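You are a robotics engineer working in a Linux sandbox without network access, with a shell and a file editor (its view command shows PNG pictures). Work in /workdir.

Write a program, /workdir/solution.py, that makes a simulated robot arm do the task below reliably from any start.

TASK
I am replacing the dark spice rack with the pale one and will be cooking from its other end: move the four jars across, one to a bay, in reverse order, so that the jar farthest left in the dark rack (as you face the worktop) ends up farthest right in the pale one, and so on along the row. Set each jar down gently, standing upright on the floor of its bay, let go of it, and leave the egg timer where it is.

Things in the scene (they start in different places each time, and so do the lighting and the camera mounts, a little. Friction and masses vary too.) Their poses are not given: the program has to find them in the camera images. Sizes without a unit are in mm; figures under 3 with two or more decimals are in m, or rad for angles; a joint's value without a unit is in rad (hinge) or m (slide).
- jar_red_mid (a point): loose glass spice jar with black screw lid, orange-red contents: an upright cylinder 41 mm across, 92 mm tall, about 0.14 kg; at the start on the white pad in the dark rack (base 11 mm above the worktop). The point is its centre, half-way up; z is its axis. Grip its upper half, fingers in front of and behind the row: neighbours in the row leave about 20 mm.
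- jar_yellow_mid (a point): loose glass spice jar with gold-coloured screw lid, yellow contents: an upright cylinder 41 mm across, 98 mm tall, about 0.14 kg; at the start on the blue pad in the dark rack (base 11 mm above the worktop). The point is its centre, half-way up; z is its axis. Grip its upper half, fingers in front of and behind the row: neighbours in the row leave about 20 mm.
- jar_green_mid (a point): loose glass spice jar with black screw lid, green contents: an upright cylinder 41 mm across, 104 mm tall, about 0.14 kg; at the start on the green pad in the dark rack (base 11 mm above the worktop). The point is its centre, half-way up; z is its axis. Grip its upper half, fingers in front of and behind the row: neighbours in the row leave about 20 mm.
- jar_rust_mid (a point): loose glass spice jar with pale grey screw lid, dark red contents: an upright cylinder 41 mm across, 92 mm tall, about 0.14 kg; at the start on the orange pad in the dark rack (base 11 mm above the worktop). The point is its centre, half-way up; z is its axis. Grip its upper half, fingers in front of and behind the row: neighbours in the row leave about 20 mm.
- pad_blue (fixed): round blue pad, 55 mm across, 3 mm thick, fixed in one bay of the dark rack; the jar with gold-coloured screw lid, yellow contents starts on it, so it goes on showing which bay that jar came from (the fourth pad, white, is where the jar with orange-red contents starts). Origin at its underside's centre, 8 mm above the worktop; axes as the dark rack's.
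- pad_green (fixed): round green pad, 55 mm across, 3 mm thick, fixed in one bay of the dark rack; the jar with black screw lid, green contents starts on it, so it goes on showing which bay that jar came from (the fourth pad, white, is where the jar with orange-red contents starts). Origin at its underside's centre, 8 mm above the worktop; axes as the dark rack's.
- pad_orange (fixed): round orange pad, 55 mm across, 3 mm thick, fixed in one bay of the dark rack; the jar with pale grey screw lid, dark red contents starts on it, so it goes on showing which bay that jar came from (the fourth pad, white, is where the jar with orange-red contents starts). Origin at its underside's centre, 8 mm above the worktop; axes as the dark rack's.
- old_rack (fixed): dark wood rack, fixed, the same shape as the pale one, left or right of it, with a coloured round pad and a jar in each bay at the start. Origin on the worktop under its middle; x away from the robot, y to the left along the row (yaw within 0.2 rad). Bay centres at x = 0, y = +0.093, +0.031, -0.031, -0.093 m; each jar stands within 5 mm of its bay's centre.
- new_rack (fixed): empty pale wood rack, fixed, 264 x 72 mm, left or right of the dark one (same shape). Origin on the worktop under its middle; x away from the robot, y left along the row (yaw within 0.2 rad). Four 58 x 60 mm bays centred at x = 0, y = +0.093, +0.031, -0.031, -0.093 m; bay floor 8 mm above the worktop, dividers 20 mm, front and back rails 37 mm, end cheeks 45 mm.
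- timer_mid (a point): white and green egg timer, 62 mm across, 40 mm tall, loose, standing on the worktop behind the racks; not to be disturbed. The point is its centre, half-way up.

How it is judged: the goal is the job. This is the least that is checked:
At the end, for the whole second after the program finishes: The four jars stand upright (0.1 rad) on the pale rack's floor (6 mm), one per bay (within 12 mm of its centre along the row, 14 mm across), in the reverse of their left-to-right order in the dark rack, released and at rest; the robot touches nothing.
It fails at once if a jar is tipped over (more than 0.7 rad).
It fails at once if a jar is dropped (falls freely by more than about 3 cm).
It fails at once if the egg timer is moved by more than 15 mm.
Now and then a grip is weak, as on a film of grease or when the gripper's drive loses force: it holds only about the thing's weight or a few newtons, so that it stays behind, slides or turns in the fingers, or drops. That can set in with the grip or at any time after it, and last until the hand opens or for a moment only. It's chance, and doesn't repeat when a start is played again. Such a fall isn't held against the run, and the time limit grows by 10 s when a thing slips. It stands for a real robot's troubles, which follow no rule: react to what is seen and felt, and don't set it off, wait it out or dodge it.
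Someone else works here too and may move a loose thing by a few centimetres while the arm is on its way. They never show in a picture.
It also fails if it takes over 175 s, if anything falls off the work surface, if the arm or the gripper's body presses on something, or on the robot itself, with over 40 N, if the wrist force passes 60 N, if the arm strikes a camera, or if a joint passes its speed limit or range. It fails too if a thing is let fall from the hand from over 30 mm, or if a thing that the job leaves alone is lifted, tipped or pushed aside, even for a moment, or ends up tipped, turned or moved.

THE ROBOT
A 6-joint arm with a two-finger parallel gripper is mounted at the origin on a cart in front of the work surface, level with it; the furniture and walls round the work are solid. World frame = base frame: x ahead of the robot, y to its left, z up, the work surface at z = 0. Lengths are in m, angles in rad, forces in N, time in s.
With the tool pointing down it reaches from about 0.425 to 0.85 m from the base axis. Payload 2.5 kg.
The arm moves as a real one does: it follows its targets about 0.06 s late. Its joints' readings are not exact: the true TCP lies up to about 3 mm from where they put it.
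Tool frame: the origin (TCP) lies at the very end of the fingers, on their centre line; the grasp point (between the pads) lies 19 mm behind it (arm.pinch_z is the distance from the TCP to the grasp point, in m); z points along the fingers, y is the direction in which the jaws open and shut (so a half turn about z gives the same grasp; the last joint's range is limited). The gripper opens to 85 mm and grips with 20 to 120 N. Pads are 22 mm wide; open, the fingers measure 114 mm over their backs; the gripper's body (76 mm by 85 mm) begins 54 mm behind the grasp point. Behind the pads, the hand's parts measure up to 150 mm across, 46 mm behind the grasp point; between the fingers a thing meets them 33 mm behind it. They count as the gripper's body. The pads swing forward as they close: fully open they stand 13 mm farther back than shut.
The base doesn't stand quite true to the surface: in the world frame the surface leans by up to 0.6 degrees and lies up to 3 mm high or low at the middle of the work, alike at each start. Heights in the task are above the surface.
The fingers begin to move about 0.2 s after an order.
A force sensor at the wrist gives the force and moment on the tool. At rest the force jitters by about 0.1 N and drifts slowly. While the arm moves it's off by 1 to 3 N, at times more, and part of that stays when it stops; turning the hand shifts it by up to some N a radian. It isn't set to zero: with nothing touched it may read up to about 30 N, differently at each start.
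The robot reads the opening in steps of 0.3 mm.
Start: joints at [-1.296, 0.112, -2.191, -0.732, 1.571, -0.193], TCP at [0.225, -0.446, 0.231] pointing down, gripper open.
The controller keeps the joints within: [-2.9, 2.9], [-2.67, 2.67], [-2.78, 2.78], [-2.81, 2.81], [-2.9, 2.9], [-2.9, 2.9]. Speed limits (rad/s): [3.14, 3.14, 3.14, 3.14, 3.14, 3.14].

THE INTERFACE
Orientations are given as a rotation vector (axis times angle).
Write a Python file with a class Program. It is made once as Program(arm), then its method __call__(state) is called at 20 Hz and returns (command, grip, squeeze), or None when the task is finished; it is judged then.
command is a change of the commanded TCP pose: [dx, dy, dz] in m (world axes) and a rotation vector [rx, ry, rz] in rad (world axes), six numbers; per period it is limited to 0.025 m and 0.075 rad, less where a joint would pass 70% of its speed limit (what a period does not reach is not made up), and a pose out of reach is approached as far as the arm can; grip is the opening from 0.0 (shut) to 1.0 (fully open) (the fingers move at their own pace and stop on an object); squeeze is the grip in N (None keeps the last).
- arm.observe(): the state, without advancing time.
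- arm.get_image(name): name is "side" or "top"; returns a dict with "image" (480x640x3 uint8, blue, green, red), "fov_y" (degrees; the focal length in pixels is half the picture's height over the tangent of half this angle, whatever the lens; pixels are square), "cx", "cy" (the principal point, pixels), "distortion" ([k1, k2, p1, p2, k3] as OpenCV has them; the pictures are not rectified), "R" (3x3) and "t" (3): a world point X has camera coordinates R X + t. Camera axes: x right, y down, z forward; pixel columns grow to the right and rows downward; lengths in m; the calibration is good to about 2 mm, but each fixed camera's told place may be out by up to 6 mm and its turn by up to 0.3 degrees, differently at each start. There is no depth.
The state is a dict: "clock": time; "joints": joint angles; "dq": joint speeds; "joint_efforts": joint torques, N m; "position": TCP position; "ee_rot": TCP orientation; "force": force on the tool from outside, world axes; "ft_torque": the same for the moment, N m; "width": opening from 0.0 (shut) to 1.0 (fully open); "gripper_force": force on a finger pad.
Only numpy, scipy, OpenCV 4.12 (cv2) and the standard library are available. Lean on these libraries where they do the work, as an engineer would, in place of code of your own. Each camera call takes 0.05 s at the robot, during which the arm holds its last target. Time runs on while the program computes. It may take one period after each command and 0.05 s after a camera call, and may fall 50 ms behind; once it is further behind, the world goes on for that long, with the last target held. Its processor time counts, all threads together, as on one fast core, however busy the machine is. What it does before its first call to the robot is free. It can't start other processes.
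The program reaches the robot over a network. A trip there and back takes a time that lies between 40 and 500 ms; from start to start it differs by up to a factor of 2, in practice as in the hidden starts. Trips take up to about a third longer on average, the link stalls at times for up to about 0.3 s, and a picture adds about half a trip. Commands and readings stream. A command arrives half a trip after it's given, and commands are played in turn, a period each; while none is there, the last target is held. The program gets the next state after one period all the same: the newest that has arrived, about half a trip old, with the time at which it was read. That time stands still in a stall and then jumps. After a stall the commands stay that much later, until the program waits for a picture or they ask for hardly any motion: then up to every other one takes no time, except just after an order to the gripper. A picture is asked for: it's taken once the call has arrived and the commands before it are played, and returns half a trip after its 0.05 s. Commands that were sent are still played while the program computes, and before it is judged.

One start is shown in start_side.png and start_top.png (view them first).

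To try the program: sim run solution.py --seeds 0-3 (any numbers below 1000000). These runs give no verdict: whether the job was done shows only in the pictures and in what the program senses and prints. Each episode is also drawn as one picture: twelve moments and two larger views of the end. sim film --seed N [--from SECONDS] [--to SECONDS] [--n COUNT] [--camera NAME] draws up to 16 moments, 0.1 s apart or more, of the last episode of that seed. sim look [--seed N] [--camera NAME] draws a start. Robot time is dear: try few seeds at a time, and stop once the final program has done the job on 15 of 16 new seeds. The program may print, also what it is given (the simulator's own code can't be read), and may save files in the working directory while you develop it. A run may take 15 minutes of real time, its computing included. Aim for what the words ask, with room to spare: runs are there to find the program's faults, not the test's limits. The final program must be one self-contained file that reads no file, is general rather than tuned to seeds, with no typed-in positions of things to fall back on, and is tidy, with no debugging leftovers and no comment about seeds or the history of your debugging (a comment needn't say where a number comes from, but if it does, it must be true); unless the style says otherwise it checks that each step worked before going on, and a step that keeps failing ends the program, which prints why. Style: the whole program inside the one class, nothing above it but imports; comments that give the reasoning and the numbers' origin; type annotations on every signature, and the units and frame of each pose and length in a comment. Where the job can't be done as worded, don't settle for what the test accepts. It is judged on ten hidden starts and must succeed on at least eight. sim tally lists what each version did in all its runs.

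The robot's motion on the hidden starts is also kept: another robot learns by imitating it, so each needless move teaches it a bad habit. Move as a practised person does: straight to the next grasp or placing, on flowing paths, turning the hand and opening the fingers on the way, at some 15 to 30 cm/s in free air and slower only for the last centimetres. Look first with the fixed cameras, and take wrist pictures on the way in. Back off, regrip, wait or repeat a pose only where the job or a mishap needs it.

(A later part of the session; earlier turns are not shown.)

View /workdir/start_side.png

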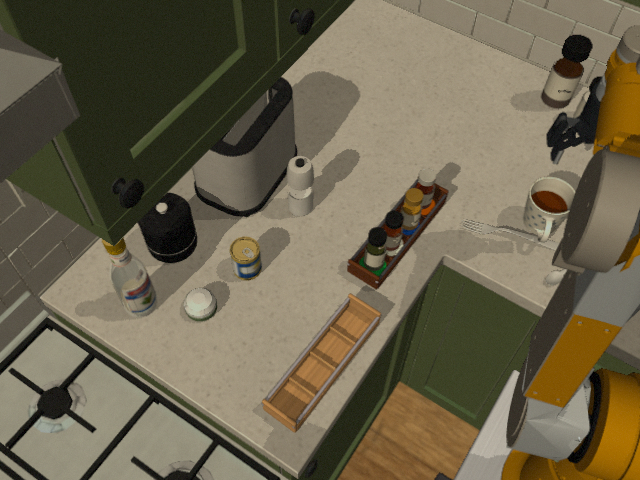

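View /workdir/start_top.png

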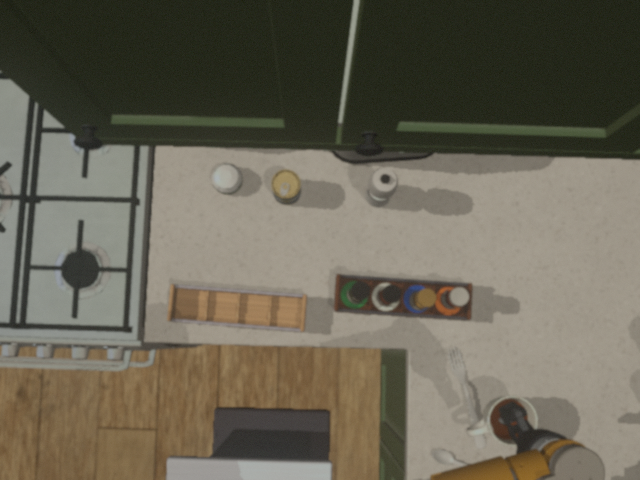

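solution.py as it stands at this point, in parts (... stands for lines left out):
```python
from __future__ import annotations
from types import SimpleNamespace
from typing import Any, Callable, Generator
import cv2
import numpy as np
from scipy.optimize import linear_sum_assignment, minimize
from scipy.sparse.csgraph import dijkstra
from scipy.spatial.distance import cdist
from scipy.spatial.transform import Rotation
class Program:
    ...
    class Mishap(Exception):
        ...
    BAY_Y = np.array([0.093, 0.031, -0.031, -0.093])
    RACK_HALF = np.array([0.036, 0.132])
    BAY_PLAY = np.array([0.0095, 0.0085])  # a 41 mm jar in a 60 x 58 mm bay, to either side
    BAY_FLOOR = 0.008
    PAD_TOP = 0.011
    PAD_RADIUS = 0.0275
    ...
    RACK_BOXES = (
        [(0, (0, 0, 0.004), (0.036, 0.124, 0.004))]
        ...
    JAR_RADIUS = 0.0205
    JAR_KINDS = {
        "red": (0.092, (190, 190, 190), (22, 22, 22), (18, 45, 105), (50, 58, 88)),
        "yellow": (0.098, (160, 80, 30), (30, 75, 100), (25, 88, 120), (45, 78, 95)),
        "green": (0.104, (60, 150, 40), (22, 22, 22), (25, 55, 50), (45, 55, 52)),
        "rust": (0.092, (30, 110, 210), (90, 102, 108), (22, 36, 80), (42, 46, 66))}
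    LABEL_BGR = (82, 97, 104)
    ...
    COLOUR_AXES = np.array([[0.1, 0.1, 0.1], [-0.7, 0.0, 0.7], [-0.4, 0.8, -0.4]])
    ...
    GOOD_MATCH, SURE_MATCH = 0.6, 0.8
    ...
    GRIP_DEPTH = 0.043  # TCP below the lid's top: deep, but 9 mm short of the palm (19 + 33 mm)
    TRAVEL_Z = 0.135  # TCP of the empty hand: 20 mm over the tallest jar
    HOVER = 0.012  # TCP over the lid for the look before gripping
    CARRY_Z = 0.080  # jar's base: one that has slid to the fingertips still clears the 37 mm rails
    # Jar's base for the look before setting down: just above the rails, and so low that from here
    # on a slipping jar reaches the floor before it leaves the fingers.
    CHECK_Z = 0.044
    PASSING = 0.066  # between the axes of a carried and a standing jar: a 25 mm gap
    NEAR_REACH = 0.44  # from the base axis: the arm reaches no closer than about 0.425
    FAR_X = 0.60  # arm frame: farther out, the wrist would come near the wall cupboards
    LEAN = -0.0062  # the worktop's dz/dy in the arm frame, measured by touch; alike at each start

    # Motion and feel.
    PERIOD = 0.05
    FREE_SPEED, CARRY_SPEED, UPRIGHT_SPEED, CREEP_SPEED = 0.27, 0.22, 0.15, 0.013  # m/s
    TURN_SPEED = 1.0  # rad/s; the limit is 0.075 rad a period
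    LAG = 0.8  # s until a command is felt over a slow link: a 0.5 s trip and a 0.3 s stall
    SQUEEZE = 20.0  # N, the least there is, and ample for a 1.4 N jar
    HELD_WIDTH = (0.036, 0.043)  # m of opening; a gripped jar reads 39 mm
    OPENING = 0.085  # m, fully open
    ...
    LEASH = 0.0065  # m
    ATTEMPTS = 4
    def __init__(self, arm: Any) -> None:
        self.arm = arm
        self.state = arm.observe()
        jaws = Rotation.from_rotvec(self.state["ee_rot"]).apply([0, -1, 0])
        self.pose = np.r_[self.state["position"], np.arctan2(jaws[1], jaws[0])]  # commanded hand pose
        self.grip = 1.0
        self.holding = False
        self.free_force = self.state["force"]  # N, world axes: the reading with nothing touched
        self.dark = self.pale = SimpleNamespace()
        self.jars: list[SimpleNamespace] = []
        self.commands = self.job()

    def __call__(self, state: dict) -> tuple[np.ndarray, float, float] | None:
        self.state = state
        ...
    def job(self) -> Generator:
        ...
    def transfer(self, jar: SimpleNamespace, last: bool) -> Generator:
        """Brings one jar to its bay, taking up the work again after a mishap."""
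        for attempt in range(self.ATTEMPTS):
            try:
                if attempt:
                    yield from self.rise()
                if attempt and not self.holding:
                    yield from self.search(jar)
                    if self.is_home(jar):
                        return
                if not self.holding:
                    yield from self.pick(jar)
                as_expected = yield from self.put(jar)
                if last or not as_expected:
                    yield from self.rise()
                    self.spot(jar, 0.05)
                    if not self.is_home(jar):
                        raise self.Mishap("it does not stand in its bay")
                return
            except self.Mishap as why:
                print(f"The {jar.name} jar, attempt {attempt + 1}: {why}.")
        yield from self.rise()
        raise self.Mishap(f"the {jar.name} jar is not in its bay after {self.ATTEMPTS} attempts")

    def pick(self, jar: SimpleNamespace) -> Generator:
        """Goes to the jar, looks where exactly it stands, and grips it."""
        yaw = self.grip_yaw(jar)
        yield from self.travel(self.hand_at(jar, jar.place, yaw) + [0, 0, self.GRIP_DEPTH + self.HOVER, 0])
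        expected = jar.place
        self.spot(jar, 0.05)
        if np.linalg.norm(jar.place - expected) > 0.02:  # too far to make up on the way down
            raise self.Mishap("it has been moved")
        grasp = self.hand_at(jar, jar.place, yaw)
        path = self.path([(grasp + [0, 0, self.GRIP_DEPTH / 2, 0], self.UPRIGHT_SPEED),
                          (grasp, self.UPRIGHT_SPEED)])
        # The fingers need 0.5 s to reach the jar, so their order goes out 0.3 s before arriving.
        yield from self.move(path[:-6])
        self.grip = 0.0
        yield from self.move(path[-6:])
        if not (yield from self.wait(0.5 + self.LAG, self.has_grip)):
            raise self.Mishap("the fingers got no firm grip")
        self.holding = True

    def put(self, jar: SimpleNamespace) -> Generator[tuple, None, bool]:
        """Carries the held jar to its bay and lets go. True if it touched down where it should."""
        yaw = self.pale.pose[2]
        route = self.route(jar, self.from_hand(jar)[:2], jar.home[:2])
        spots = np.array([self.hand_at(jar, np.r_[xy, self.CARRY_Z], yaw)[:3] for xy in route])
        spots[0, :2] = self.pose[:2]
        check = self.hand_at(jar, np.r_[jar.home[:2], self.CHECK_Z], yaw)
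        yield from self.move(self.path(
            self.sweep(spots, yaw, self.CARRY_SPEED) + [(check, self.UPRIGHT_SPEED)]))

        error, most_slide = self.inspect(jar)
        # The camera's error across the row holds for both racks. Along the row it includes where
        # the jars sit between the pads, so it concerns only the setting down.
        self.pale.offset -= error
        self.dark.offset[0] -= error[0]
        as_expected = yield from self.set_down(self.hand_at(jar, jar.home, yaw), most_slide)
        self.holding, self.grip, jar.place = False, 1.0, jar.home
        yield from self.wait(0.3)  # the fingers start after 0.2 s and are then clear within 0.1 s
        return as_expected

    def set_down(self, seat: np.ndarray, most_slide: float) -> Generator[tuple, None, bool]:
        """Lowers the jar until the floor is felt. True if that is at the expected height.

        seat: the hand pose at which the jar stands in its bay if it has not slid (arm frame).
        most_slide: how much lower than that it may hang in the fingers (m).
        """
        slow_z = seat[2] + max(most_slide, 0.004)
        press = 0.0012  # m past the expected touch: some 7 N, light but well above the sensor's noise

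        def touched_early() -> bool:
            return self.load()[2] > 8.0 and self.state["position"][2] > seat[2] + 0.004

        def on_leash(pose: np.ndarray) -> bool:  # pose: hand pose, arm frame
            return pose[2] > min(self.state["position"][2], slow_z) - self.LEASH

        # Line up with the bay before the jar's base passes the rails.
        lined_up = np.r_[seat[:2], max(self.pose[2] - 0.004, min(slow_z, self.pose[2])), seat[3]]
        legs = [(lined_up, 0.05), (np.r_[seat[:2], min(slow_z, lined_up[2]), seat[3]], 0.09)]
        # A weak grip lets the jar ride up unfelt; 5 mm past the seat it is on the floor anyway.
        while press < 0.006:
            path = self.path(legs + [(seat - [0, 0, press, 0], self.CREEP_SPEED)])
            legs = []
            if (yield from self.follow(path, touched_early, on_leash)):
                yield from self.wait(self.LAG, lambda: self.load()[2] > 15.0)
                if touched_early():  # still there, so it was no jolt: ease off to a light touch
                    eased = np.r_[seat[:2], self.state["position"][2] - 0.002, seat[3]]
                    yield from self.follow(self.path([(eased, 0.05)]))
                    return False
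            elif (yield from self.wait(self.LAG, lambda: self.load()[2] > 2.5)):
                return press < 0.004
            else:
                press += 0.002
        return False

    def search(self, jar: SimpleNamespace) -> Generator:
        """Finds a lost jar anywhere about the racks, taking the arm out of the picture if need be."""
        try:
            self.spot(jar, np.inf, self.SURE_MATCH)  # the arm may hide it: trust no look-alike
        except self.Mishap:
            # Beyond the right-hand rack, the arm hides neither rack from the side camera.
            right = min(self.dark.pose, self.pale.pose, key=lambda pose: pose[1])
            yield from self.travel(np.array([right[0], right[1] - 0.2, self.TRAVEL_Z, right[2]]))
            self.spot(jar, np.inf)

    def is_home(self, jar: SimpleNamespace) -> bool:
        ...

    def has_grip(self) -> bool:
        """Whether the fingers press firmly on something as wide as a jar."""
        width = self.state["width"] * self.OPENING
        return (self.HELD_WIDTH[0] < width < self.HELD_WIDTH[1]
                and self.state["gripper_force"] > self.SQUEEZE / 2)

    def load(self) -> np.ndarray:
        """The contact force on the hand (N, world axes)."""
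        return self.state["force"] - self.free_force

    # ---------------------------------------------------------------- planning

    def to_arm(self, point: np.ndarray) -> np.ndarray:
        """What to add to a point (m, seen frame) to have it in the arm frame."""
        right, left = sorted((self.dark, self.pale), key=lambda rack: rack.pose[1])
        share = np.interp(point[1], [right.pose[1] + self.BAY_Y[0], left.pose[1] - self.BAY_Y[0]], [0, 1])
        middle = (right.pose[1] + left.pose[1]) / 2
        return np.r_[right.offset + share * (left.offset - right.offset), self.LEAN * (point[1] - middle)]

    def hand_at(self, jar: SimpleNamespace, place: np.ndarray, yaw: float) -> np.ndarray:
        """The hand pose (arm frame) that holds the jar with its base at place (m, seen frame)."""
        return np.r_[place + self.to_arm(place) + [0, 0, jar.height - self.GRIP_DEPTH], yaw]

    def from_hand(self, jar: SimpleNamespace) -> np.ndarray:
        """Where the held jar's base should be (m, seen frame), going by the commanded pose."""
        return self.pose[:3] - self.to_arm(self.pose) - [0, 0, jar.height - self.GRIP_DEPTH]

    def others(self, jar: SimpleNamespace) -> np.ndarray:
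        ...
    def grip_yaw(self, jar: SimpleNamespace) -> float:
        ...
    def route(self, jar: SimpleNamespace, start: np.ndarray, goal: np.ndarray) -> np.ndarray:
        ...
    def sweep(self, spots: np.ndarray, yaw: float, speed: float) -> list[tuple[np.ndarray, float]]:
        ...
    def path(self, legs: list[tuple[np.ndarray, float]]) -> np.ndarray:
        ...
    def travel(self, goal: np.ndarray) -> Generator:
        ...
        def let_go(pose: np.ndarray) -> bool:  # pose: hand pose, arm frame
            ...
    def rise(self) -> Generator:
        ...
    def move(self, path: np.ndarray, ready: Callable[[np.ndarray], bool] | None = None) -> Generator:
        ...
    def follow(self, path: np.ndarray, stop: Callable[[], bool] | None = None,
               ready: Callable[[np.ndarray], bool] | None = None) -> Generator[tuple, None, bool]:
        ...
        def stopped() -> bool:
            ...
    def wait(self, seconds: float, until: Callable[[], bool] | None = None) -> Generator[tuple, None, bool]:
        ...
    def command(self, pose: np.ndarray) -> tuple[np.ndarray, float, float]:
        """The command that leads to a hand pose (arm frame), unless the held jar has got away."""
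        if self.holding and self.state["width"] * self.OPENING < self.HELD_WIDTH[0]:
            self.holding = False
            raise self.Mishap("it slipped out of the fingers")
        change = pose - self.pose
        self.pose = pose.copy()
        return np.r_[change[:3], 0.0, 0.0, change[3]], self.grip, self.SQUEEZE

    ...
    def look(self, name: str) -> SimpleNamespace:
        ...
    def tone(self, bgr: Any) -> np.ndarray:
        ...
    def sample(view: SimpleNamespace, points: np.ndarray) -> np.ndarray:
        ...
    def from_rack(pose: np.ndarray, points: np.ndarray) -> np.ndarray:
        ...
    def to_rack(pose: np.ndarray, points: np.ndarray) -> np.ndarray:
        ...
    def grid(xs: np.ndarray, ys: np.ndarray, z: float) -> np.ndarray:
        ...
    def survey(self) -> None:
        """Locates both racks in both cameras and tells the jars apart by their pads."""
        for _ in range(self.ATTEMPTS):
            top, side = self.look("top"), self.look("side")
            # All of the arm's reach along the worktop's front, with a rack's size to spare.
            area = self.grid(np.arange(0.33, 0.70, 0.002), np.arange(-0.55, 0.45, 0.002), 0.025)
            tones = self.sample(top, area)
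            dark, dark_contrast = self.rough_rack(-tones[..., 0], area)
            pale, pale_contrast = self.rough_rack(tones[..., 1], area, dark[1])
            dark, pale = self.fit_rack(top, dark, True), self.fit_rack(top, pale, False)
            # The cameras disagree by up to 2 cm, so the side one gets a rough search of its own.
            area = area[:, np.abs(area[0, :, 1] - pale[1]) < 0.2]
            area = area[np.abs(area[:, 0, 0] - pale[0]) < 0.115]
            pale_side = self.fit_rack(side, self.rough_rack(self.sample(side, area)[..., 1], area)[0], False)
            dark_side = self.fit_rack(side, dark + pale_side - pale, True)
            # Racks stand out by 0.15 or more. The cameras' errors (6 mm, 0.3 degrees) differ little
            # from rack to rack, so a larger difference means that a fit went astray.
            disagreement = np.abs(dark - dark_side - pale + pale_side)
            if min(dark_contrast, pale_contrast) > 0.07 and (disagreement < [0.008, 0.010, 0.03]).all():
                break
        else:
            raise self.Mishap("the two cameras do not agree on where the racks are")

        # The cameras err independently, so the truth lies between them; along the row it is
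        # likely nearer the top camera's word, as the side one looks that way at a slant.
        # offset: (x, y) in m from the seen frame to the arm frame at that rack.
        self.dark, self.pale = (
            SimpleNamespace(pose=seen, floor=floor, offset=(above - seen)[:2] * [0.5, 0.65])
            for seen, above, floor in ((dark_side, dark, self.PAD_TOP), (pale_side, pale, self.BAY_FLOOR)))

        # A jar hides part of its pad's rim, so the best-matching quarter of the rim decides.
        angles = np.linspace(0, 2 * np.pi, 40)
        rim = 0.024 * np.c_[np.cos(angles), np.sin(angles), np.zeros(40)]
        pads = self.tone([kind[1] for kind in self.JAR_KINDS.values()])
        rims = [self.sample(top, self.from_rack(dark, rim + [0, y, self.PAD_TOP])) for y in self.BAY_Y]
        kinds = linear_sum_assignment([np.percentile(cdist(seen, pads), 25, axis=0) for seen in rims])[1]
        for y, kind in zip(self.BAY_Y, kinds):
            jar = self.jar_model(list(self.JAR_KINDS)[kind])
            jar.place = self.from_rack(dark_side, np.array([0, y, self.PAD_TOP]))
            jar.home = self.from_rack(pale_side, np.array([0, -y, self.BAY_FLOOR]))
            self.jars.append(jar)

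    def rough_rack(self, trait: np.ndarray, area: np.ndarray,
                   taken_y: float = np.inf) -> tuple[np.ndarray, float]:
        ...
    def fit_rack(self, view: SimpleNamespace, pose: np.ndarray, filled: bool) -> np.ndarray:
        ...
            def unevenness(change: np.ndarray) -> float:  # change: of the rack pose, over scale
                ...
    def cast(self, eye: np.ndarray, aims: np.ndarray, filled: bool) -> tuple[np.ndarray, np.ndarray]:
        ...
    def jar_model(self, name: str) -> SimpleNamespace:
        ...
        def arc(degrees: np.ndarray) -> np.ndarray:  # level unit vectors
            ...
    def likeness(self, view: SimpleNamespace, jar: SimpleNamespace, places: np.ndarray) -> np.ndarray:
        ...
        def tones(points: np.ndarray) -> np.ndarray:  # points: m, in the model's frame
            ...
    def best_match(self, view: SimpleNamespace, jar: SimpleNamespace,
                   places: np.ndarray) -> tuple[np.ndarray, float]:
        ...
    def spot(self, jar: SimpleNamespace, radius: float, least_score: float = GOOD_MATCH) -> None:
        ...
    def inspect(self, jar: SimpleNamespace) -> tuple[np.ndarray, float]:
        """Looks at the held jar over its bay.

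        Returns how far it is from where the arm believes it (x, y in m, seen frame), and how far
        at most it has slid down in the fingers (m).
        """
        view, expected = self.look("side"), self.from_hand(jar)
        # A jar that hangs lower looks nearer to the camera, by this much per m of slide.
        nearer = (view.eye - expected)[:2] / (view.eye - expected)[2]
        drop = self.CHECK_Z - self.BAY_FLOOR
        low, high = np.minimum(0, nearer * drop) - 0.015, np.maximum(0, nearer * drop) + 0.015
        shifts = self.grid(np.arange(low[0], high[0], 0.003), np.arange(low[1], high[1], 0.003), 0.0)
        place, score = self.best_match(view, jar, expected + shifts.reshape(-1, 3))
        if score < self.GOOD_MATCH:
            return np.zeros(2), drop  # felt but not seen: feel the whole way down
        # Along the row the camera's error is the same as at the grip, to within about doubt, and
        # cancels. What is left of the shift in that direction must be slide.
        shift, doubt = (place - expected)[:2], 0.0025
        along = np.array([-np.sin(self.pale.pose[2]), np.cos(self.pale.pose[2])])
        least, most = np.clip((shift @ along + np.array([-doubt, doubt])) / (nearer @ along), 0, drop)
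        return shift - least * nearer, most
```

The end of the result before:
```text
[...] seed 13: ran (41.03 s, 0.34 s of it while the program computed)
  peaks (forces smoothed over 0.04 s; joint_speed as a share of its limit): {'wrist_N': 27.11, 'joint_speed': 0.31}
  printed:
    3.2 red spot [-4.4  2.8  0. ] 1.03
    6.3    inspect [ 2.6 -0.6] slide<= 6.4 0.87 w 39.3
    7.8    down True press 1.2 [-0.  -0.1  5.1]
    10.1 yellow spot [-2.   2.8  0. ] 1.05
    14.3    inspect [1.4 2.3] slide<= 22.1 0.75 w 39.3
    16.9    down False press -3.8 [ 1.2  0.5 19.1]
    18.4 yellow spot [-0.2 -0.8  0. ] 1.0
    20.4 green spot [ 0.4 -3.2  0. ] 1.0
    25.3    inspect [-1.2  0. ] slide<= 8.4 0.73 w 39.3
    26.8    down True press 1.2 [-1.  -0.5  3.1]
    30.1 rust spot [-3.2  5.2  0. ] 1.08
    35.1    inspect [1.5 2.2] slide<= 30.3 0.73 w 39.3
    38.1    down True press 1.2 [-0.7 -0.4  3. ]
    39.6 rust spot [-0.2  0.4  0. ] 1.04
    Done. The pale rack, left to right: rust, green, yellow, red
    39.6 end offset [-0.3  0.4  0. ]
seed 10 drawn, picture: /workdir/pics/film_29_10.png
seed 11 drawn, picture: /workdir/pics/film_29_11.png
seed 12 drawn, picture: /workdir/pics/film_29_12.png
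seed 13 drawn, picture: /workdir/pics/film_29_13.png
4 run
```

```bash
cd /workdir; cat > t12.py <<'E'
import pickle,glob,numpy as np,sys,itertools
np.set_printoptions(precision=1,suppress=True,linewidth=200)
for f in sorted(glob.glob('data/w*.pkl')):
    log=pickle.load(open(f,'rb')); print(f,log[-1][0]['clock'])
    for h,g in itertools.groupby(log,lambda r:r[3]):
        g=list(g)
        if h:
            gf=np.array([r[0]['gripper_force'] for r in g]); w=np.array([r[0]['width']*85 for r in g])
            print('  ',round(g[0][0]['clock'],1),'gf',gf[[0,3,8]],np.array([gf[3:-25].min(),gf[3:-25].max()]),'w',np.array([w[3:].min(),w[3:].max()]))
            if gf[3:-25].max()-gf[3:-25].min()>1 or np.ptp(w[3:])>.3:
                for r in g[::2]: print('      ',round(r[0]['clock'],2),r[1][:3]*1e3,r[0]['position']*1e3,r[0]['force'],round(r[0]['gripper_force'],1),round(r[0]['width']*85,1))
E
python3 t12.py
```

View /workdir/pics/film_29_13.png

```text
data/w000.pkl 36.05
   5.3 gf [25.  24.2 24.2] [24.2 24.2] w [39.3 39.3]
   15.2 gf [24.3 24.5 24.4] [24.3 24.5] w [39.3 39.3]
   23.9 gf [24.4 24.1 24.1] [24.1 24.1] w [39.3 39.3]
   31.6 gf [24.1 24.  23.9] [23.9 24. ] w [39.3 39.3]
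data/w001.pkl 37.725
   4.5 gf [23.4 23.5 23.5] [23.5 23.5] w [39.3 39.3]
   12.0 gf [23.7 23.8 23.8] [23.8 23.8] w [39.3 39.3]
   20.9 gf [23.6 23.7 23.7] [23.6 23.7] w [39.3 39.3]
   30.5 gf [23.4 23.4 23.4] [23.4 23.4] w [39.3 39.3]
data/w002.pkl 39.2167
   4.3 gf [24.2 23.7 23.6] [23.6 23.7] w [39.3 39.3]
   11.3 gf [23.4 22.9 22.8] [11.2 26.3] w [39.3 39.6]
       11.34 [ 441.8 -228.1   67.1] [ 442.4 -229.4   68.1] [-0.9 16.   7.2] 23.4 39.3
       11.44 [ 441.8 -228.1   71.1] [ 442.3 -229.3   68.1] [-0.4 16.   4.4] 22.9 39.3
       11.54 [ 441.8 -228.1   82.1] [ 442.3 -229.3   68.1] [-0.5 15.9  4.2] 22.9 39.3
       11.64 [ 441.8 -228.1   96.8] [ 442.2 -229.2   68.1] [-0.6 16.1  3.1] 22.9 39.3
       11.74 [ 441.8 -228.1  111.8] [ 441.5 -228.7   69.7] [-0.7 16.2  1.8] 22.8 39.3
       11.83 [ 442.6 -226.4  125.6] [ 441.2 -228.4   77.3] [-0.5 16.5  1.1] 22.8 39.3
       11.94 [ 447.  -217.4  133.7] [ 441.3 -228.5   93.1] [ 0.8 15.7  3.2] 22.8 39.3
       12.04 [ 455.3 -200.3  135.6] [ 441.1 -228.3  108.5] [-0.9 14.9  1.7] 22.8 39.3
       12.12 [ 464.9 -180.6  135.5] [ 441.5 -228.   121.1] [-0.3 16.2  3.6] 22.8 39.3
       12.23 [ 474.5 -160.8  135.4] [ 444.8 -222.9  133.9] [-1.4 15.2  4.6] 22.8 39.3
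       12.34 [ 484.1 -141.   135.3] [ 452.5 -206.8  137.8] [-1.  16.   2.6] 22.8 39.3
       12.44 [ 493.8 -121.2  135.1] [ 461.5 -186.6  137.5] [-0.9 16.9  2.2] 22.8 39.3
       12.53 [ 503.4 -101.4  135. ] [ 469.8 -170.1  137.6] [ 0.2 15.5  4. ] 22.8 39.3
       12.64 [513.  -81.7 134.9] [ 480.9 -146.8  137.3] [-0.3 16.2  2.7] 22.8 39.3
       12.74 [521.9 -61.6 134.8] [ 490.5 -127.1  137.2] [-0.8 16.7  3.2] 22.8 39.3
       12.84 [528.2 -40.9 134.6] [ 500.1 -107.3  137. ] [ 0.6 17.6  3.2] 22.8 39.3
       12.93 [529.5 -19.6 134.5] [508.8 -89.2 136.8] [ 0.4 17.2  4.1] 22.8 39.3
       13.03 [524.5   0.9 134.4] [518.1 -69.4 136.7] [-0.5 15.3  4.1] 22.8 39.3
       13.13 [513.2  18.4 134.3] [525.7 -49.  136.5] [ 0.6 15.3  3.5] 22.8 39.3
       13.23 [496.4  29.5 133.9] [529.1 -27.9 136.4] [-0.1 15.9  3.6] 22.8 39.3
       13.34 [481.3  34.2 130. ] [525.8  -5.2 135. ] [-0.5 17.   3. ] 22.8 39.3
       13.42 [475.3  35.5 119.2] [519.1   9.3 134.7] [-0.7 16.3  1.2] 22.8 39.3
       13.51 [474.8  35.6 106.4] [506.3  23.2 134.8] [-1.4 15.9  2.9] 22.8 39.3
       13.51 [474.8  35.6  99.5] [506.3  23.2 134.8] [-1.4 15.9  2.9] 22.8 39.3
       13.74 [474.8  35.6  98.2] [475.2  34.9 126.5] [-1.2 16.9  1.4] 22.8 39.3
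       14.38 [474.7  35.4  97.8] [475.6  34.9  99.6] [ 0.  16.6  2.6] 26.3 39.3
       14.47 [474.1  34.5  95.1] [475.4  34.8  99.5] [ 0.  16.4  2.3] 26.3 39.3
       14.57 [473.6  33.6  89.6] [475.3  34.7  99.4] [ 0.2 16.6  1.9] 26.3 39.3
       14.67 [473.4  33.4  84.6] [475.5  34.4  99.7] [-0.1 16.4  2.5] 26.3 39.3
       14.78 [473.4  33.4  82.4] [475.5  33.4  97.7] [-0.2 16.4  3.3] 26.3 39.3
       14.88 [473.4  33.4  81.1] [474.3  32.4  91.5] [-1.1 16.   2.3] 26.3 39.3
       14.97 [473.4  33.4  79.8] [473.3  32.2  85.1] [ 0.2 16.   2.3] 26.3 39.3
       15.07 [473.4  33.4  78.5] [473.3  32.2  82.8] [-0.6 16.3  2.7] 26.3 39.3
       15.17 [473.4  33.4  77.2] [473.8  32.2  82.2] [-0.5 16.5  3.4] 26.3 39.3
       15.26 [473.4  33.4  75.9] [473.9  32.2  81.3] [-0.1 16.7  2.9] 26.3 39.3
       15.35 [473.4  33.4  74.6] [473.9  32.1  80.2] [-0.5 16.4  3.4] 26.3 39.3
       15.47 [473.4  33.4  73.3] [473.9  32.2  78.5] [-0.1 16.4  3. ] 26.3 39.3
       15.57 [473.4  33.4  72. ] [473.8  32.2  77.1] [-0.8 16.1  2.7] 26.3 39.3
       15.68 [473.4  33.4  70.7] [473.8  32.2  75.8] [-0.6 16.4  3.1] 26.3 39.3
       15.77 [473.4  33.4  69.4] [473.8  32.2  74.6] [ 0.1 16.4  2.9] 26.3 39.3
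       15.87 [473.4  33.4  68.1] [473.7  32.2  73.2] [-0.5 16.5  2.9] 26.3 39.3
       15.97 [473.4  33.4  66.8] [473.7  32.2  71.9] [-0.5 16.7  2.6] 26.3 39.3
       16.07 [473.4  33.4  65.5] [473.6  32.2  70.5] [-0.3 16.1  2.8] 26.3 39.3
       16.15 [473.4  33.4  64.2] [473.5  32.2  69.4] [ 0.3 16.   3.1] 26.3 39.3
       16.27 [473.4  33.4  62.9] [473.6  32.2  68. ] [-1.1 15.5  6.4] 26.8 39.3
       16.38 [473.4  33.4  62.3] [474.8  32.1  67.9] [-1.8 16.9 14.6] 27.5 39.3
       16.46 [473.4  33.4  62.3] [475.9  32.   67.9] [-2.3 17.2 19.9] 28.0 39.3
       16.57 [473.4  33.4  63.4] [477.4  31.8  68. ] [-3.7 16.7 28.2] 28.9 39.3
       16.68 [473.4  33.4  65.1] [478.3  31.7  68. ] [-3.9 17.3 31.4] 29.2 39.3
       16.76 [473.4  33.4  65.9] [478.3  31.7  68. ] [-3.7 17.2 30.8] 29.2 39.3
   21.8 gf [22.6 22.6 22.5] [22.5 22.6] w [39.3 39.3]
   31.2 gf [21.9 22.1 21.9] [21.9 22.1] w [39.3 39.3]
data/w003.pkl 38.9167
   6.1 gf [24.2 24.  23.9] [23.9 24. ] w [39.3 39.3]
   16.4 gf [23.6 22.9 22.9] [22.9 22.9] w [39.3 39.3]
   25.6 gf [24.  24.1 24.1] [24.1 24.1] w [39.3 39.3]
   34.0 gf [23.9 24.  24. ] [23.9 24. ] w [39.3 39.3]
```

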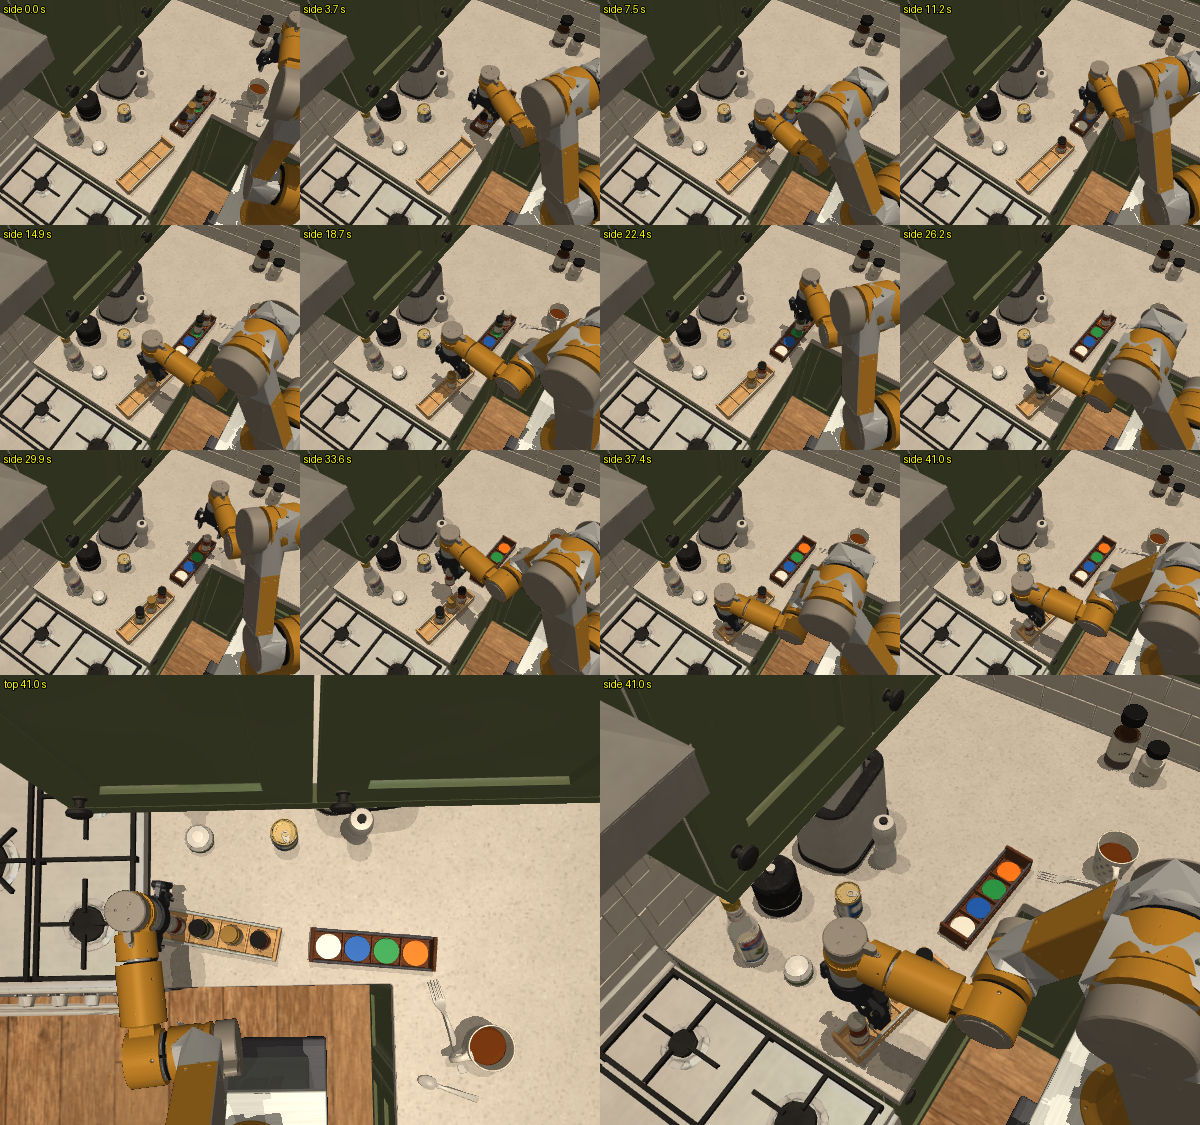

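```bash
cd /workdir; python3 - <<'E'
s=open('solution.py').read()
def rep(a,b):
    global s
    assert s.count(a)==1,a
    s=s.replace(a,b)
a=s.index("        slow_z = seat[2] + max"); b=s.index("    def search(")
s=s[:a]+'''        slow_z = seat[2] + max(most_slide, 0.004)  # m, arm frame: from here down the hand creeps
        press = 0.0012  # m past the expected touch: some 7 N, light but well above the sensor's noise

        def faltered() -> bool:
            return self.pose[2] > slow_z and self.grip_has_changed()

        def touched_early() -> bool:
            return self.load()[2] > 8.0 and self.state["position"][2] > seat[2] + 0.004

        def on_leash(pose: np.ndarray) -> bool:  # pose: hand pose, arm frame
            return pose[2] > min(self.state["position"][2], slow_z) - self.LEASH

        def over_seat(z: float) -> np.ndarray:  # z: m, arm frame
            return np.r_[seat[:2], z, seat[3]]

        # A weak grip lets the jar ride up unfelt; 5 mm past the seat it is on the floor anyway.
        while press < 0.006:
            # Line up with the bay before the jar's base passes the rails.
            lined_up_z = np.clip(slow_z, self.pose[2] - 0.004, self.pose[2])
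            path = self.path([(over_seat(lined_up_z), 0.05), (over_seat(min(slow_z, lined_up_z)), 0.09),
                              (over_seat(seat[2] - press), self.CREEP_SPEED)])
            if not (yield from self.follow(path, lambda: faltered() or touched_early(), on_leash)):
                if (yield from self.wait(self.LAG, lambda: self.load()[2] > 2.5)):
                    return press < 0.004
                press += 0.002
            elif faltered():
                slow_z = np.inf  # the floor may now come at any height
            else:
                yield from self.wait(self.LAG, lambda: self.load()[2] > 15.0)
                if touched_early():  # still there, so it was no jolt: ease off to a light touch
                    yield from self.follow(self.path([(over_seat(self.state["position"][2] - 0.002), 0.05)]))
                    return False
        return False

'''+s[b:]
rep('''    def load(self)''','''    def grip_has_changed(self) -> bool:
        """Whether the grip has wavered. Once the jar's weight is on, a sound one stays within 0.5 N."""
        return bool(np.ptp(self.pad_forces[10:] + [self.state["gripper_force"]]) > 1.5)

    def load(self)''')
rep('''        self.holding = True
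''','''        self.holding, self.pad_forces = True, []
''')
rep('''        self.holding = False
        self.free_force''','''        self.holding = False
        self.pad_forces: list[float] = []  # N, one a period since the last grip
        self.free_force''')
rep('''        change = pose - self.pose
''','''        self.pad_forces.append(self.state["gripper_force"])
        change = pose - self.pose
''')
rep('''        self.jars: list[SimpleNamespace] = []
''','''        self.jars: list[SimpleNamespace] = []
        # How far a held jar may be seen from where the arm believes it (one standard deviation in m,
        # across and along the row). Along the row the cameras' error was the same at the grip.
        self.doubt = np.array([0.004, 0.0015])
''')
a=s.index("        # Along the row the camera's error is the same as at the grip")
s=s[:a]+'''        # The least-squares slide, give or take two standard deviations.
        shift, axes = (place - expected)[:2], np.array([0.0, 0.0, self.pale.pose[2]])
        seen, per_slide = self.to_rack(axes, np.c_[[shift, nearer], [0, 0]])[:, :2] / self.doubt
        slide, spread = seen @ per_slide / (per_slide @ per_slide), 2 / np.linalg.norm(per_slide)
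        least, most = np.clip([slide - spread, slide + spread], 0, drop)
        self.doubt = np.array([0.0012, 0.0013])  # the scatter measured once the error is corrected
        return shift - least * nearer, most
'''
open('solution.py','w').write(s)
E
cat > fault.py <<'E'

Base2=Program
class Program(Base2):
    """Staged mishaps, one per jar."""
    PLAN=@PLAN@
    def mode(s,j):
        return s.PLAN[[k is j for k in s.jars].index(True)] if not hasattr(j,'had') else None
    def pick(s,j):
        m=s.mode(j)
        if m=='slide':
            s.GRIP_DEPTH=.021; yield from super().pick(j); s.GRIP_DEPTH=.043; j.had=1; s.say('STAGED slide 22')
        else: yield from super().pick(j)
    def put(s,j):
        m=s.mode(j); j.had=1
        if m in('worktop','bay','stay'):
            s.say('STAGED',m)
            if m=='stay': tgt=j.place
            elif m=='worktop': tgt=s.from_rack(s.pale.pose,np.array([.075,.04,0]))
            else: tgt=s.from_rack(s.pale.pose,np.array([.002,.096,.008]))
            if m!='stay':
                r=s.route(j,j.place[:2],tgt[:2]); sp=np.array([s.hand_at(j,np.r_[xy,.08],0)[:3] for xy in r])
                h=s.hand_at(j,tgt,s.pose[3])
                yield from s.move(s.path(s.sweep(sp,s.pose[3],.22)+[(h+[0,0,.01,0],.1),(h-[0,0,.0005,0],.02)]))
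            s.holding=False; s.grip=1.; yield from s.wait(.5)
            yield from s.follow(s.path([(s.hand_at(j,np.r_[tgt[:2],.08],s.pose[3]),.15)]))
            s.grip=0.; yield from s.wait(.6)
            d=np.sign(j.home[1]-tgt[1])*.07
            yield from s.follow(s.path([(s.pose+[.02,d,0,0],.2)])); s.holding=True
        return (yield from super().put(j))
E
mk(){ cat solution.py wrap.py > dev.py; sed "s/@PLAN@/$1/" fault.py >> dev.py; }
mk "['bay','worktop','stay','slide']"; sim run dev.py --seeds 12; mk "['slide','bay','worktop','stay']"; sim run dev.py --seeds 11
```

```text
seed 12: ran (65.61 s, 1.07 s of it while the program computed)
  peaks (forces smoothed over 0.04 s; joint_speed as a share of its limit): {'wrist_N': 28.29, 'joint_speed': 0.32}
  printed:
    3.3 red spot [ 4.  -0.2  0. ] 1.05
    4.5 STAGED bay
    The red jar, attempt 1: it slipped out of the fingers.
    11.4 red spot [ -2.6 372.1  -3. ] 1.1
    12.8 red spot [-0.8 -0.2  0. ] 1.04
    16.4    inspect [ 2.7 -2.4] slide<= 2.0 0.88 w 39.3
    17.6    down True press 1.2 [-1.4 -0.   3.2]
    20.1 yellow spot [2.2 3.4 0. ] 1.06
    21.3 STAGED worktop
    The yellow jar, attempt 1: it slipped out of the fingers.
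    28.4 yellow spot [ 67.8 366.4 -11. ] 1.04
    31.1 yellow spot [-0.2  0.4  0. ] 1.04
    35.5    inspect [0.6 3.5] slide<= 11.9 0.78 w 39.3
    37.3    down True press 1.2 [-0.7 -0.9  3.7]
    40.2 green spot [ 2.2 -4.4  0. ] 1.04
    41.4 STAGED stay
    The green jar, attempt 1: it slipped out of the fingers.
    44.7 green spot [-1.5  1.4  0. ] 0.95
    46.0 green spot [-0.2 -0.8  0. ] 1.04
    50.9    inspect [-0.9  0.6] slide<= 9.0 0.73 w 39.3
    52.4    down True press 1.2 [-0.8 -0.3  4.2]
    55.8 rust spot [ 1.  -0.8  0. ] 1.07
    56.8 STAGED slide 22
    60.8    inspect [-0.9  2.6] slide<= 33.3 0.72 w 38.8
    62.7    down False press -20.9 [-4.5 -0.8 29.4]
    64.2 rust spot [ 1.  -0.8  0. ] 1.02
    Done. The pale rack, left to right: rust, green, yellow, red
    64.2 end offset [ 1.1 -0.6  0. ]
seed 12 drawn, picture: /workdir/pics/film_30_12.png
1 run
seed 11: ran (74.46 s, 1.31 s of it while the program computed)
  peaks (forces smoothed over 0.04 s; joint_speed as a share of its limit): {'wrist_N': 6.47, 'joint_speed': 0.3}
  printed:
    4.8 rust spot [ 3.4 -2.   0. ] 0.94
    5.9 STAGED slide 22
    The rust jar, attempt 1: it slipped out of the fingers.
    7.6 rust spot [ 4.4 11.6  0. ] 0.92
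    9.2 rust spot [0.4 0.4 0. ] 0.9
    14.6    inspect [2.4 0. ] slide<= 4.5 0.96 w 39.3
    15.9    down True press 1.2 [-0.9  0.8  4.1]
    19.4 red spot [-2.   3.4  0. ] 0.95
    20.8 STAGED bay
    The red jar, attempt 1: it slipped out of the fingers.
    27.5 red spot [  15.7 -257.5   -3. ] 0.98
    29.1 red spot [-0.2  0.4  0. ] 0.99
    32.7    inspect [-0.8  0. ] slide<= 4.0 0.91 w 39.3
    34.1    down True press 1.2 [-0.6 -0.3  3.7]
    37.0 green spot [-0.8 -2.6  0. ] 0.87
    38.3 STAGED worktop
    The green jar, attempt 1: it slipped out of the fingers.
    45.3 green spot [0. 0. 0.] 0.76
    47.6 green spot [  91.3 -255.9  -11. ] 0.81
    50.4 green spot [-0.2 -0.2  0. ] 0.8
    55.1    inspect [ 1.3 -3.6] slide<= 0.0 0.78 w 39.3
    56.5    down True press 1.2 [-0.5  0.6  2.9]
    59.0 yellow spot [-0.2 -2.   0. ] 1.02
    60.3 STAGED stay
    The yellow jar, attempt 1: it slipped out of the fingers.
    63.9 yellow spot [0.  0.1 0. ] 1.0
    65.4 yellow spot [0.4 0.4 0. ] 1.01
    69.0    inspect [0.9 3.4] slide<= 14.7 0.85 w 39.3
    71.3    down True press 1.2 [-1.   0.2  2.9]
    73.0 yellow spot [-2.6  1.6  0. ] 0.91
    Done. The pale rack, left to right: yellow, green, red, rust
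    73.0 end offset [-2.8  1.2  0. ]
seed 11 drawn, picture: /workdir/pics/film_31_11.png
1 run
```

```bash
cd /workdir; python3 - <<'E'
import pickle,numpy as np
np.set_printoptions(precision=1,suppress=True,linewidth=200)
log=pickle.load(open('data/w005.pkl','rb'))
for r in log:
    if 5.6<r[0]['clock']<7.6: print(round(r[0]['clock'],2),r[1][:3]*1e3,r[0]['position']*1e3,r[0]['force'],round(r[0]['gripper_force'],1),round(r[0]['width']*85,1),r[2],r[3])
E
sim tally | tail -4; sim film --seed 11 --from 5.8 --to 8 --n 12
```

View /workdir/pics/film_31_11.png

```text
5.66 [466.4 138.9  80.5] [465.5 137.6  80. ] [-6.1  4.  -4.4] 0.0 74.1 0.0 False
5.71 [466.4 138.9  80.5] [466.1 137.6  80.6] [-6.5  3.1 -3.7] 0.0 67.3 0.0 False
5.76 [466.4 138.9  80.5] [466.3 137.6  80.7] [-5.8  3.2 -3.6] 0.0 59.9 0.0 False
5.81 [466.4 138.9  80.5] [466.1 137.6  80.7] [-6.4  3.2 -3.9] 0.0 52.5 0.0 False
5.86 [466.4 138.9  80.5] [466.5 137.7  81.1] [-5.8  3.2 -3.1] 0.0 44.9 0.0 False
5.92 [466.4 138.9  80.7] [466.7 137.7  81.4] [-5.3  3.8 -3.9] 22.9 38.8 0.0 True
5.97 [466.4 138.9  81.9] [466.6 137.7  81.3] [-6.1  3.8 -3.4] 23.0 38.8 0.0 True
6.01 [466.4 138.9  84.8] [466.6 137.7  81.4] [-5.8  3.9 -4.3] 22.9 38.8 0.0 True
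6.04 [466.4 138.9  89.4] [466.6 137.7  81.3] [-6.3  3.8 -4.2] 22.9 38.8 0.0 True
6.09 [466.4 138.9  95.7] [466.6 137.7  81.4] [-6.1  3.6 -4.4] 22.9 38.8 0.0 True
6.16 [466.4 138.9 103. ] [466.6 137.7  81.4] [-6.2  3.8 -4.7] 22.9 38.8 0.0 True
6.21 [466.7 138.8 110.3] [466.6 137.7  81.4] [-6.2  4.  -4.4] 22.9 38.8 0.0 True
6.24 [468.1 138.6 116.8] [466.6 137.7  81.4] [-6.2  3.9 -4.5] 22.9 38.8 0.0 True
6.3 [471.5 138.  121.9] [466.6 137.7  81.4] [-6.1  3.8 -4.7] 22.9 38.8 0.0 True
6.35 [477.5 136.7 125.2] [466.7 137.6  81.6] [-6.4  3.4 -5.1] 22.9 38.8 0.0 True
6.41 [485.3 134.1 126.9] [466.7 137.6  82.6] [-6.   3.8 -4.8] 20.0 39.1 0.0 True
6.46 [493.8 129.9 127.4] [466.1 137.5  84.4] [-6.8  3.2 -6.8] 14.1 39.3 0.0 True
6.5 [501.8 123.7 127.6] [465.7 137.5  87.4] [-8.   3.9 -6.5] 13.0 39.3 0.0 True
6.55 [508.3 115.8 127.6] [466.  137.6  92.6] [-6.   4.7 -5.5] 12.7 39.3 0.0 True
6.58 [513.3 106.5 127.7] [465.9 137.4  96.7] [-6.5  4.  -5.5] 12.4 39.3 0.0 True
6.65 [516.7  96.4 127.7] [466.3 137.7 107. ] [-6.1  4.8 -4.8] 10.8 39.3 0.0 True
6.71 [518.6  86.  127.8] [467.7 137.8 116.1] [-5.4  4.  -5.6] 7.1 39.3 0.0 True
6.76 [518.6  86.  127.8] [470.5 137.9 122.6] [-7.   5.3 -3.1] 0.0 35.8 1.0 False
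6.81 [518.6  86.  127.8] [475.6 137.1 127.3] [-6.2  6.  -3.7] 0.0 27.9 1.0 False
6.86 [518.6  86.  127.8] [482.7 135.3 130. ] [-6.6  5.3 -3.5] 0.0 19.8 1.0 False
6.88 [518.6  86.  127.8] [485.4 134.3 130.6] [-6.6  5.5 -3.2] 0.0 17.3 1.0 False
6.92 [518.6  86.  127.8] [492.8 131.1 131.8] [-4.7  3.6 -1.6] 0.0 10.7 1.0 False
7.01 [518.6  86.  127.8] [506.9 119.  131.4] [-5.9  4.5 -3.4] 0.0 0.3 1.0 False
7.04 [518.6  86.  128.1] [510.7 113.3 131.1] [-5.2  4.9 -4. ] 0.0 0.0 1.0 False
version 6, dev.py: 4 runs, on seeds 10-13; peak wrist force 27 N, highest fall 0 mm, largest shift of a thing to be left alone 0 mm
version 7, dev.py: 1 runs, on seeds 12; peak wrist force 28 N, highest fall 0 mm, largest shift of a thing to be left alone 0 mm
version 8, dev.py: 1 runs, on seeds 11; peak wrist force 6 N, highest fall 11 mm, largest shift of a thing to be left alone 0 mm
The program as it stands hasn't run.
picture: /workdir/pics/part_0_11.png
```

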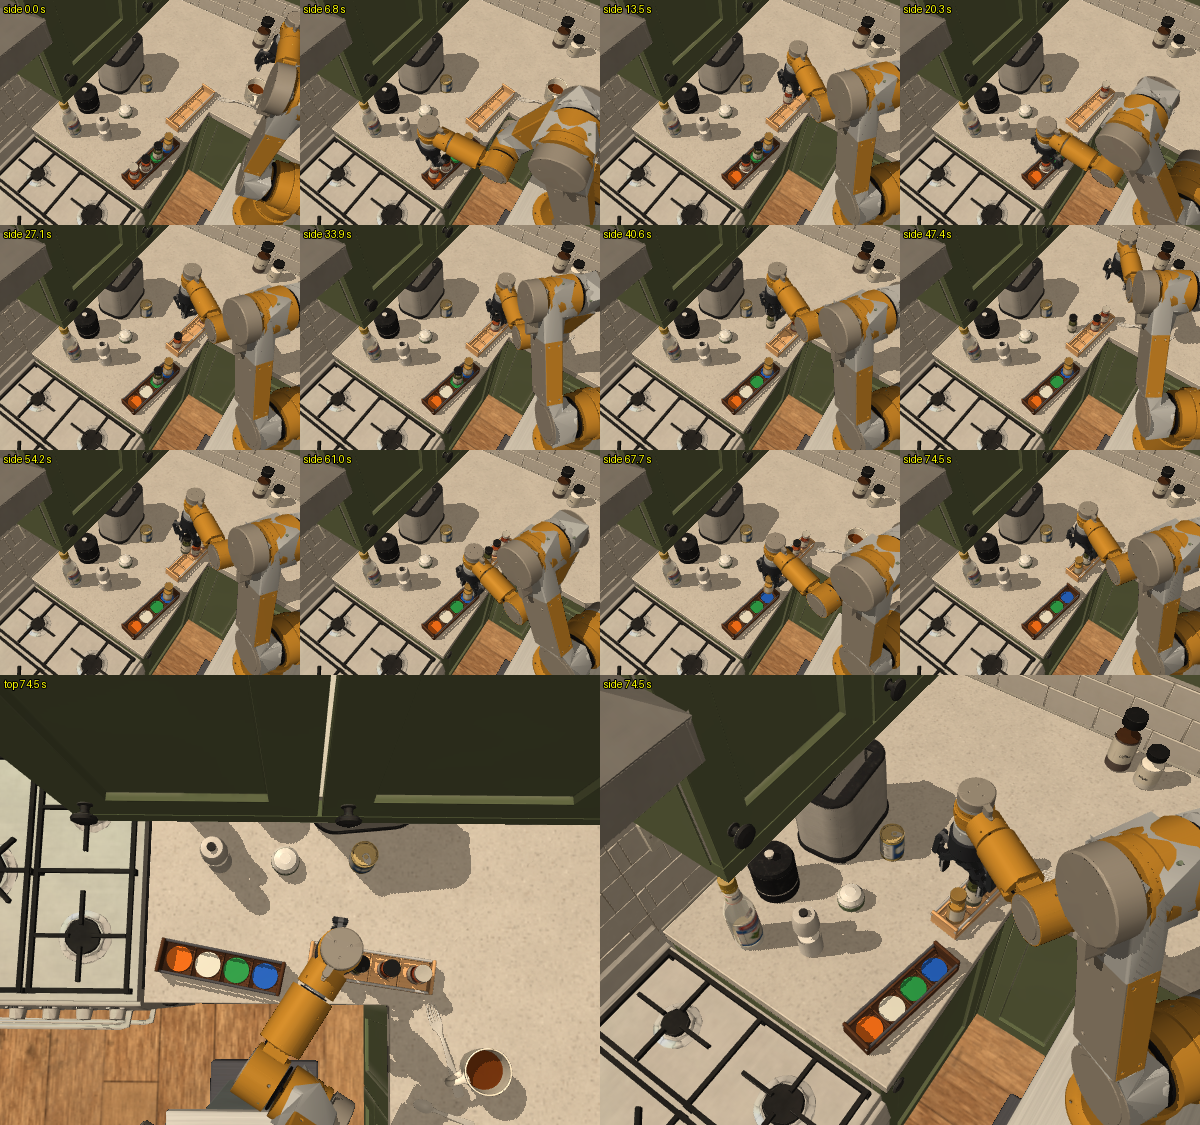

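```bash
cd /workdir; python3 - <<'E'
s=open('solution.py').read()
def rep(a,b):
    global s
    assert s.count(a)==1,a
    s=s.replace(a,b)
rep("""                    yield from self.rise()
                if attempt and not self.holding:
                    yield from self.search(jar)
                    if self.is_home(jar):
                        return
""","""                    yield from self.rise()
                    if not self.holding:
                        yield from self.search(jar)
                        if self.is_home(jar):
                            return
""")
rep("""                if last or not as_expected:
""","""                # A touch-down felt at the right height needs no picture; the last look is free.
                if last or not as_expected:
""")
rep("return press < 0.004","return bool(press < 0.004 and np.isfinite(slow_z))")
rep("True if that is at the expected height.","True if all felt as expected.")
rep("True if it touched down where it should.","True if all felt as expected.")
rep("# arm frame: farther out,","# x from the base: farther out,")
rep("""            # All of the arm's reach along the worktop's front, with a rack's size to spare.
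            area = self.grid(np.arange(0.33,""","""            # A generous strip along the worktop's front, at about the rails' height (m, seen frame).
            area = self.grid(np.arange(0.31,""")
rep("# the scatter measured once the error is corrected","# about the scatter measured after correcting")
rep("""    def to_arm(self, point""","""    def correction(self, point""")
s=s.replace("self.to_arm(","self.correction(")
rep('''the width''','''the width''') if 'the width' in s else None
open('solution.py','w').write(s)
E
awk 'length>110' solution.py; sim run solution.py --seeds 100-107
```

```text
seed 100: ran (38.74 s, 0.32 s of it while the program computed)
  peaks (forces smoothed over 0.04 s; joint_speed as a share of its limit): {'wrist_N': 5.98, 'joint_speed': 0.3}
  printed:
    Done. The pale rack, left to right: rust, yellow, red, green
seed 101: ran (37.68 s, 0.33 s of it while the program computed)
  peaks (forces smoothed over 0.04 s; joint_speed as a share of its limit): {'wrist_N': 7.99, 'joint_speed': 0.28}
  printed:
    Done. The pale rack, left to right: red, green, yellow, rust
seed 102: ran (38.77 s, 0.33 s of it while the program computed)
  peaks (forces smoothed over 0.04 s; joint_speed as a share of its limit): {'wrist_N': 7.26, 'joint_speed': 0.26}
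  printed:
    Done. The pale rack, left to right: green, rust, yellow, red
seed 103: ran (40.89 s, 0.33 s of it while the program computed)
  peaks (forces smoothed over 0.04 s; joint_speed as a share of its limit): {'wrist_N': 9.59, 'joint_speed': 0.25}
  printed:
    Done. The pale rack, left to right: green, yellow, rust, red
seed 104: ran (37.83 s, 0.33 s of it while the program computed)
  peaks (forces smoothed over 0.04 s; joint_speed as a share of its limit): {'wrist_N': 6.6, 'joint_speed': 0.27}
  printed:
    Done. The pale rack, left to right: rust, green, red, yellow
seed 105: ran (39.73 s, 0.31 s of it while the program computed)
  peaks (forces smoothed over 0.04 s; joint_speed as a share of its limit): {'wrist_N': 7.55, 'joint_speed': 0.25}
  printed:
    Done. The pale rack, left to right: yellow, green, red, rust
seed 106: ran (37.68 s, 0.31 s of it while the program computed)
  peaks (forces smoothed over 0.04 s; joint_speed as a share of its limit): {'wrist_N': 11.71, 'joint_speed': 0.29}
  printed:
    Done. The pale rack, left to right: green, rust, red, yellow
seed 107: ran (42.78 s, 0.31 s of it while the program computed)
  peaks (forces smoothed over 0.04 s; joint_speed as a share of its limit): {'wrist_N': 6.54, 'joint_speed': 0.24}
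  printed:
    Done. The pale rack, left to right: red, yellow, rust, green
seed 100 drawn, picture: /workdir/pics/film_39_100.png
seed 101 drawn, picture: /workdir/pics/film_39_101.png
seed 102 drawn, picture: /workdir/pics/film_39_102.png
seed 103 drawn, picture: /workdir/pics/film_39_103.png
seed 104 drawn, picture: /workdir/pics/film_39_104.png
seed 105 drawn, picture: /workdir/pics/film_39_105.png
seed 106 drawn, picture: /workdir/pics/film_39_106.png
seed 107 drawn, picture: /workdir/pics/film_39_107.png
8 run
```

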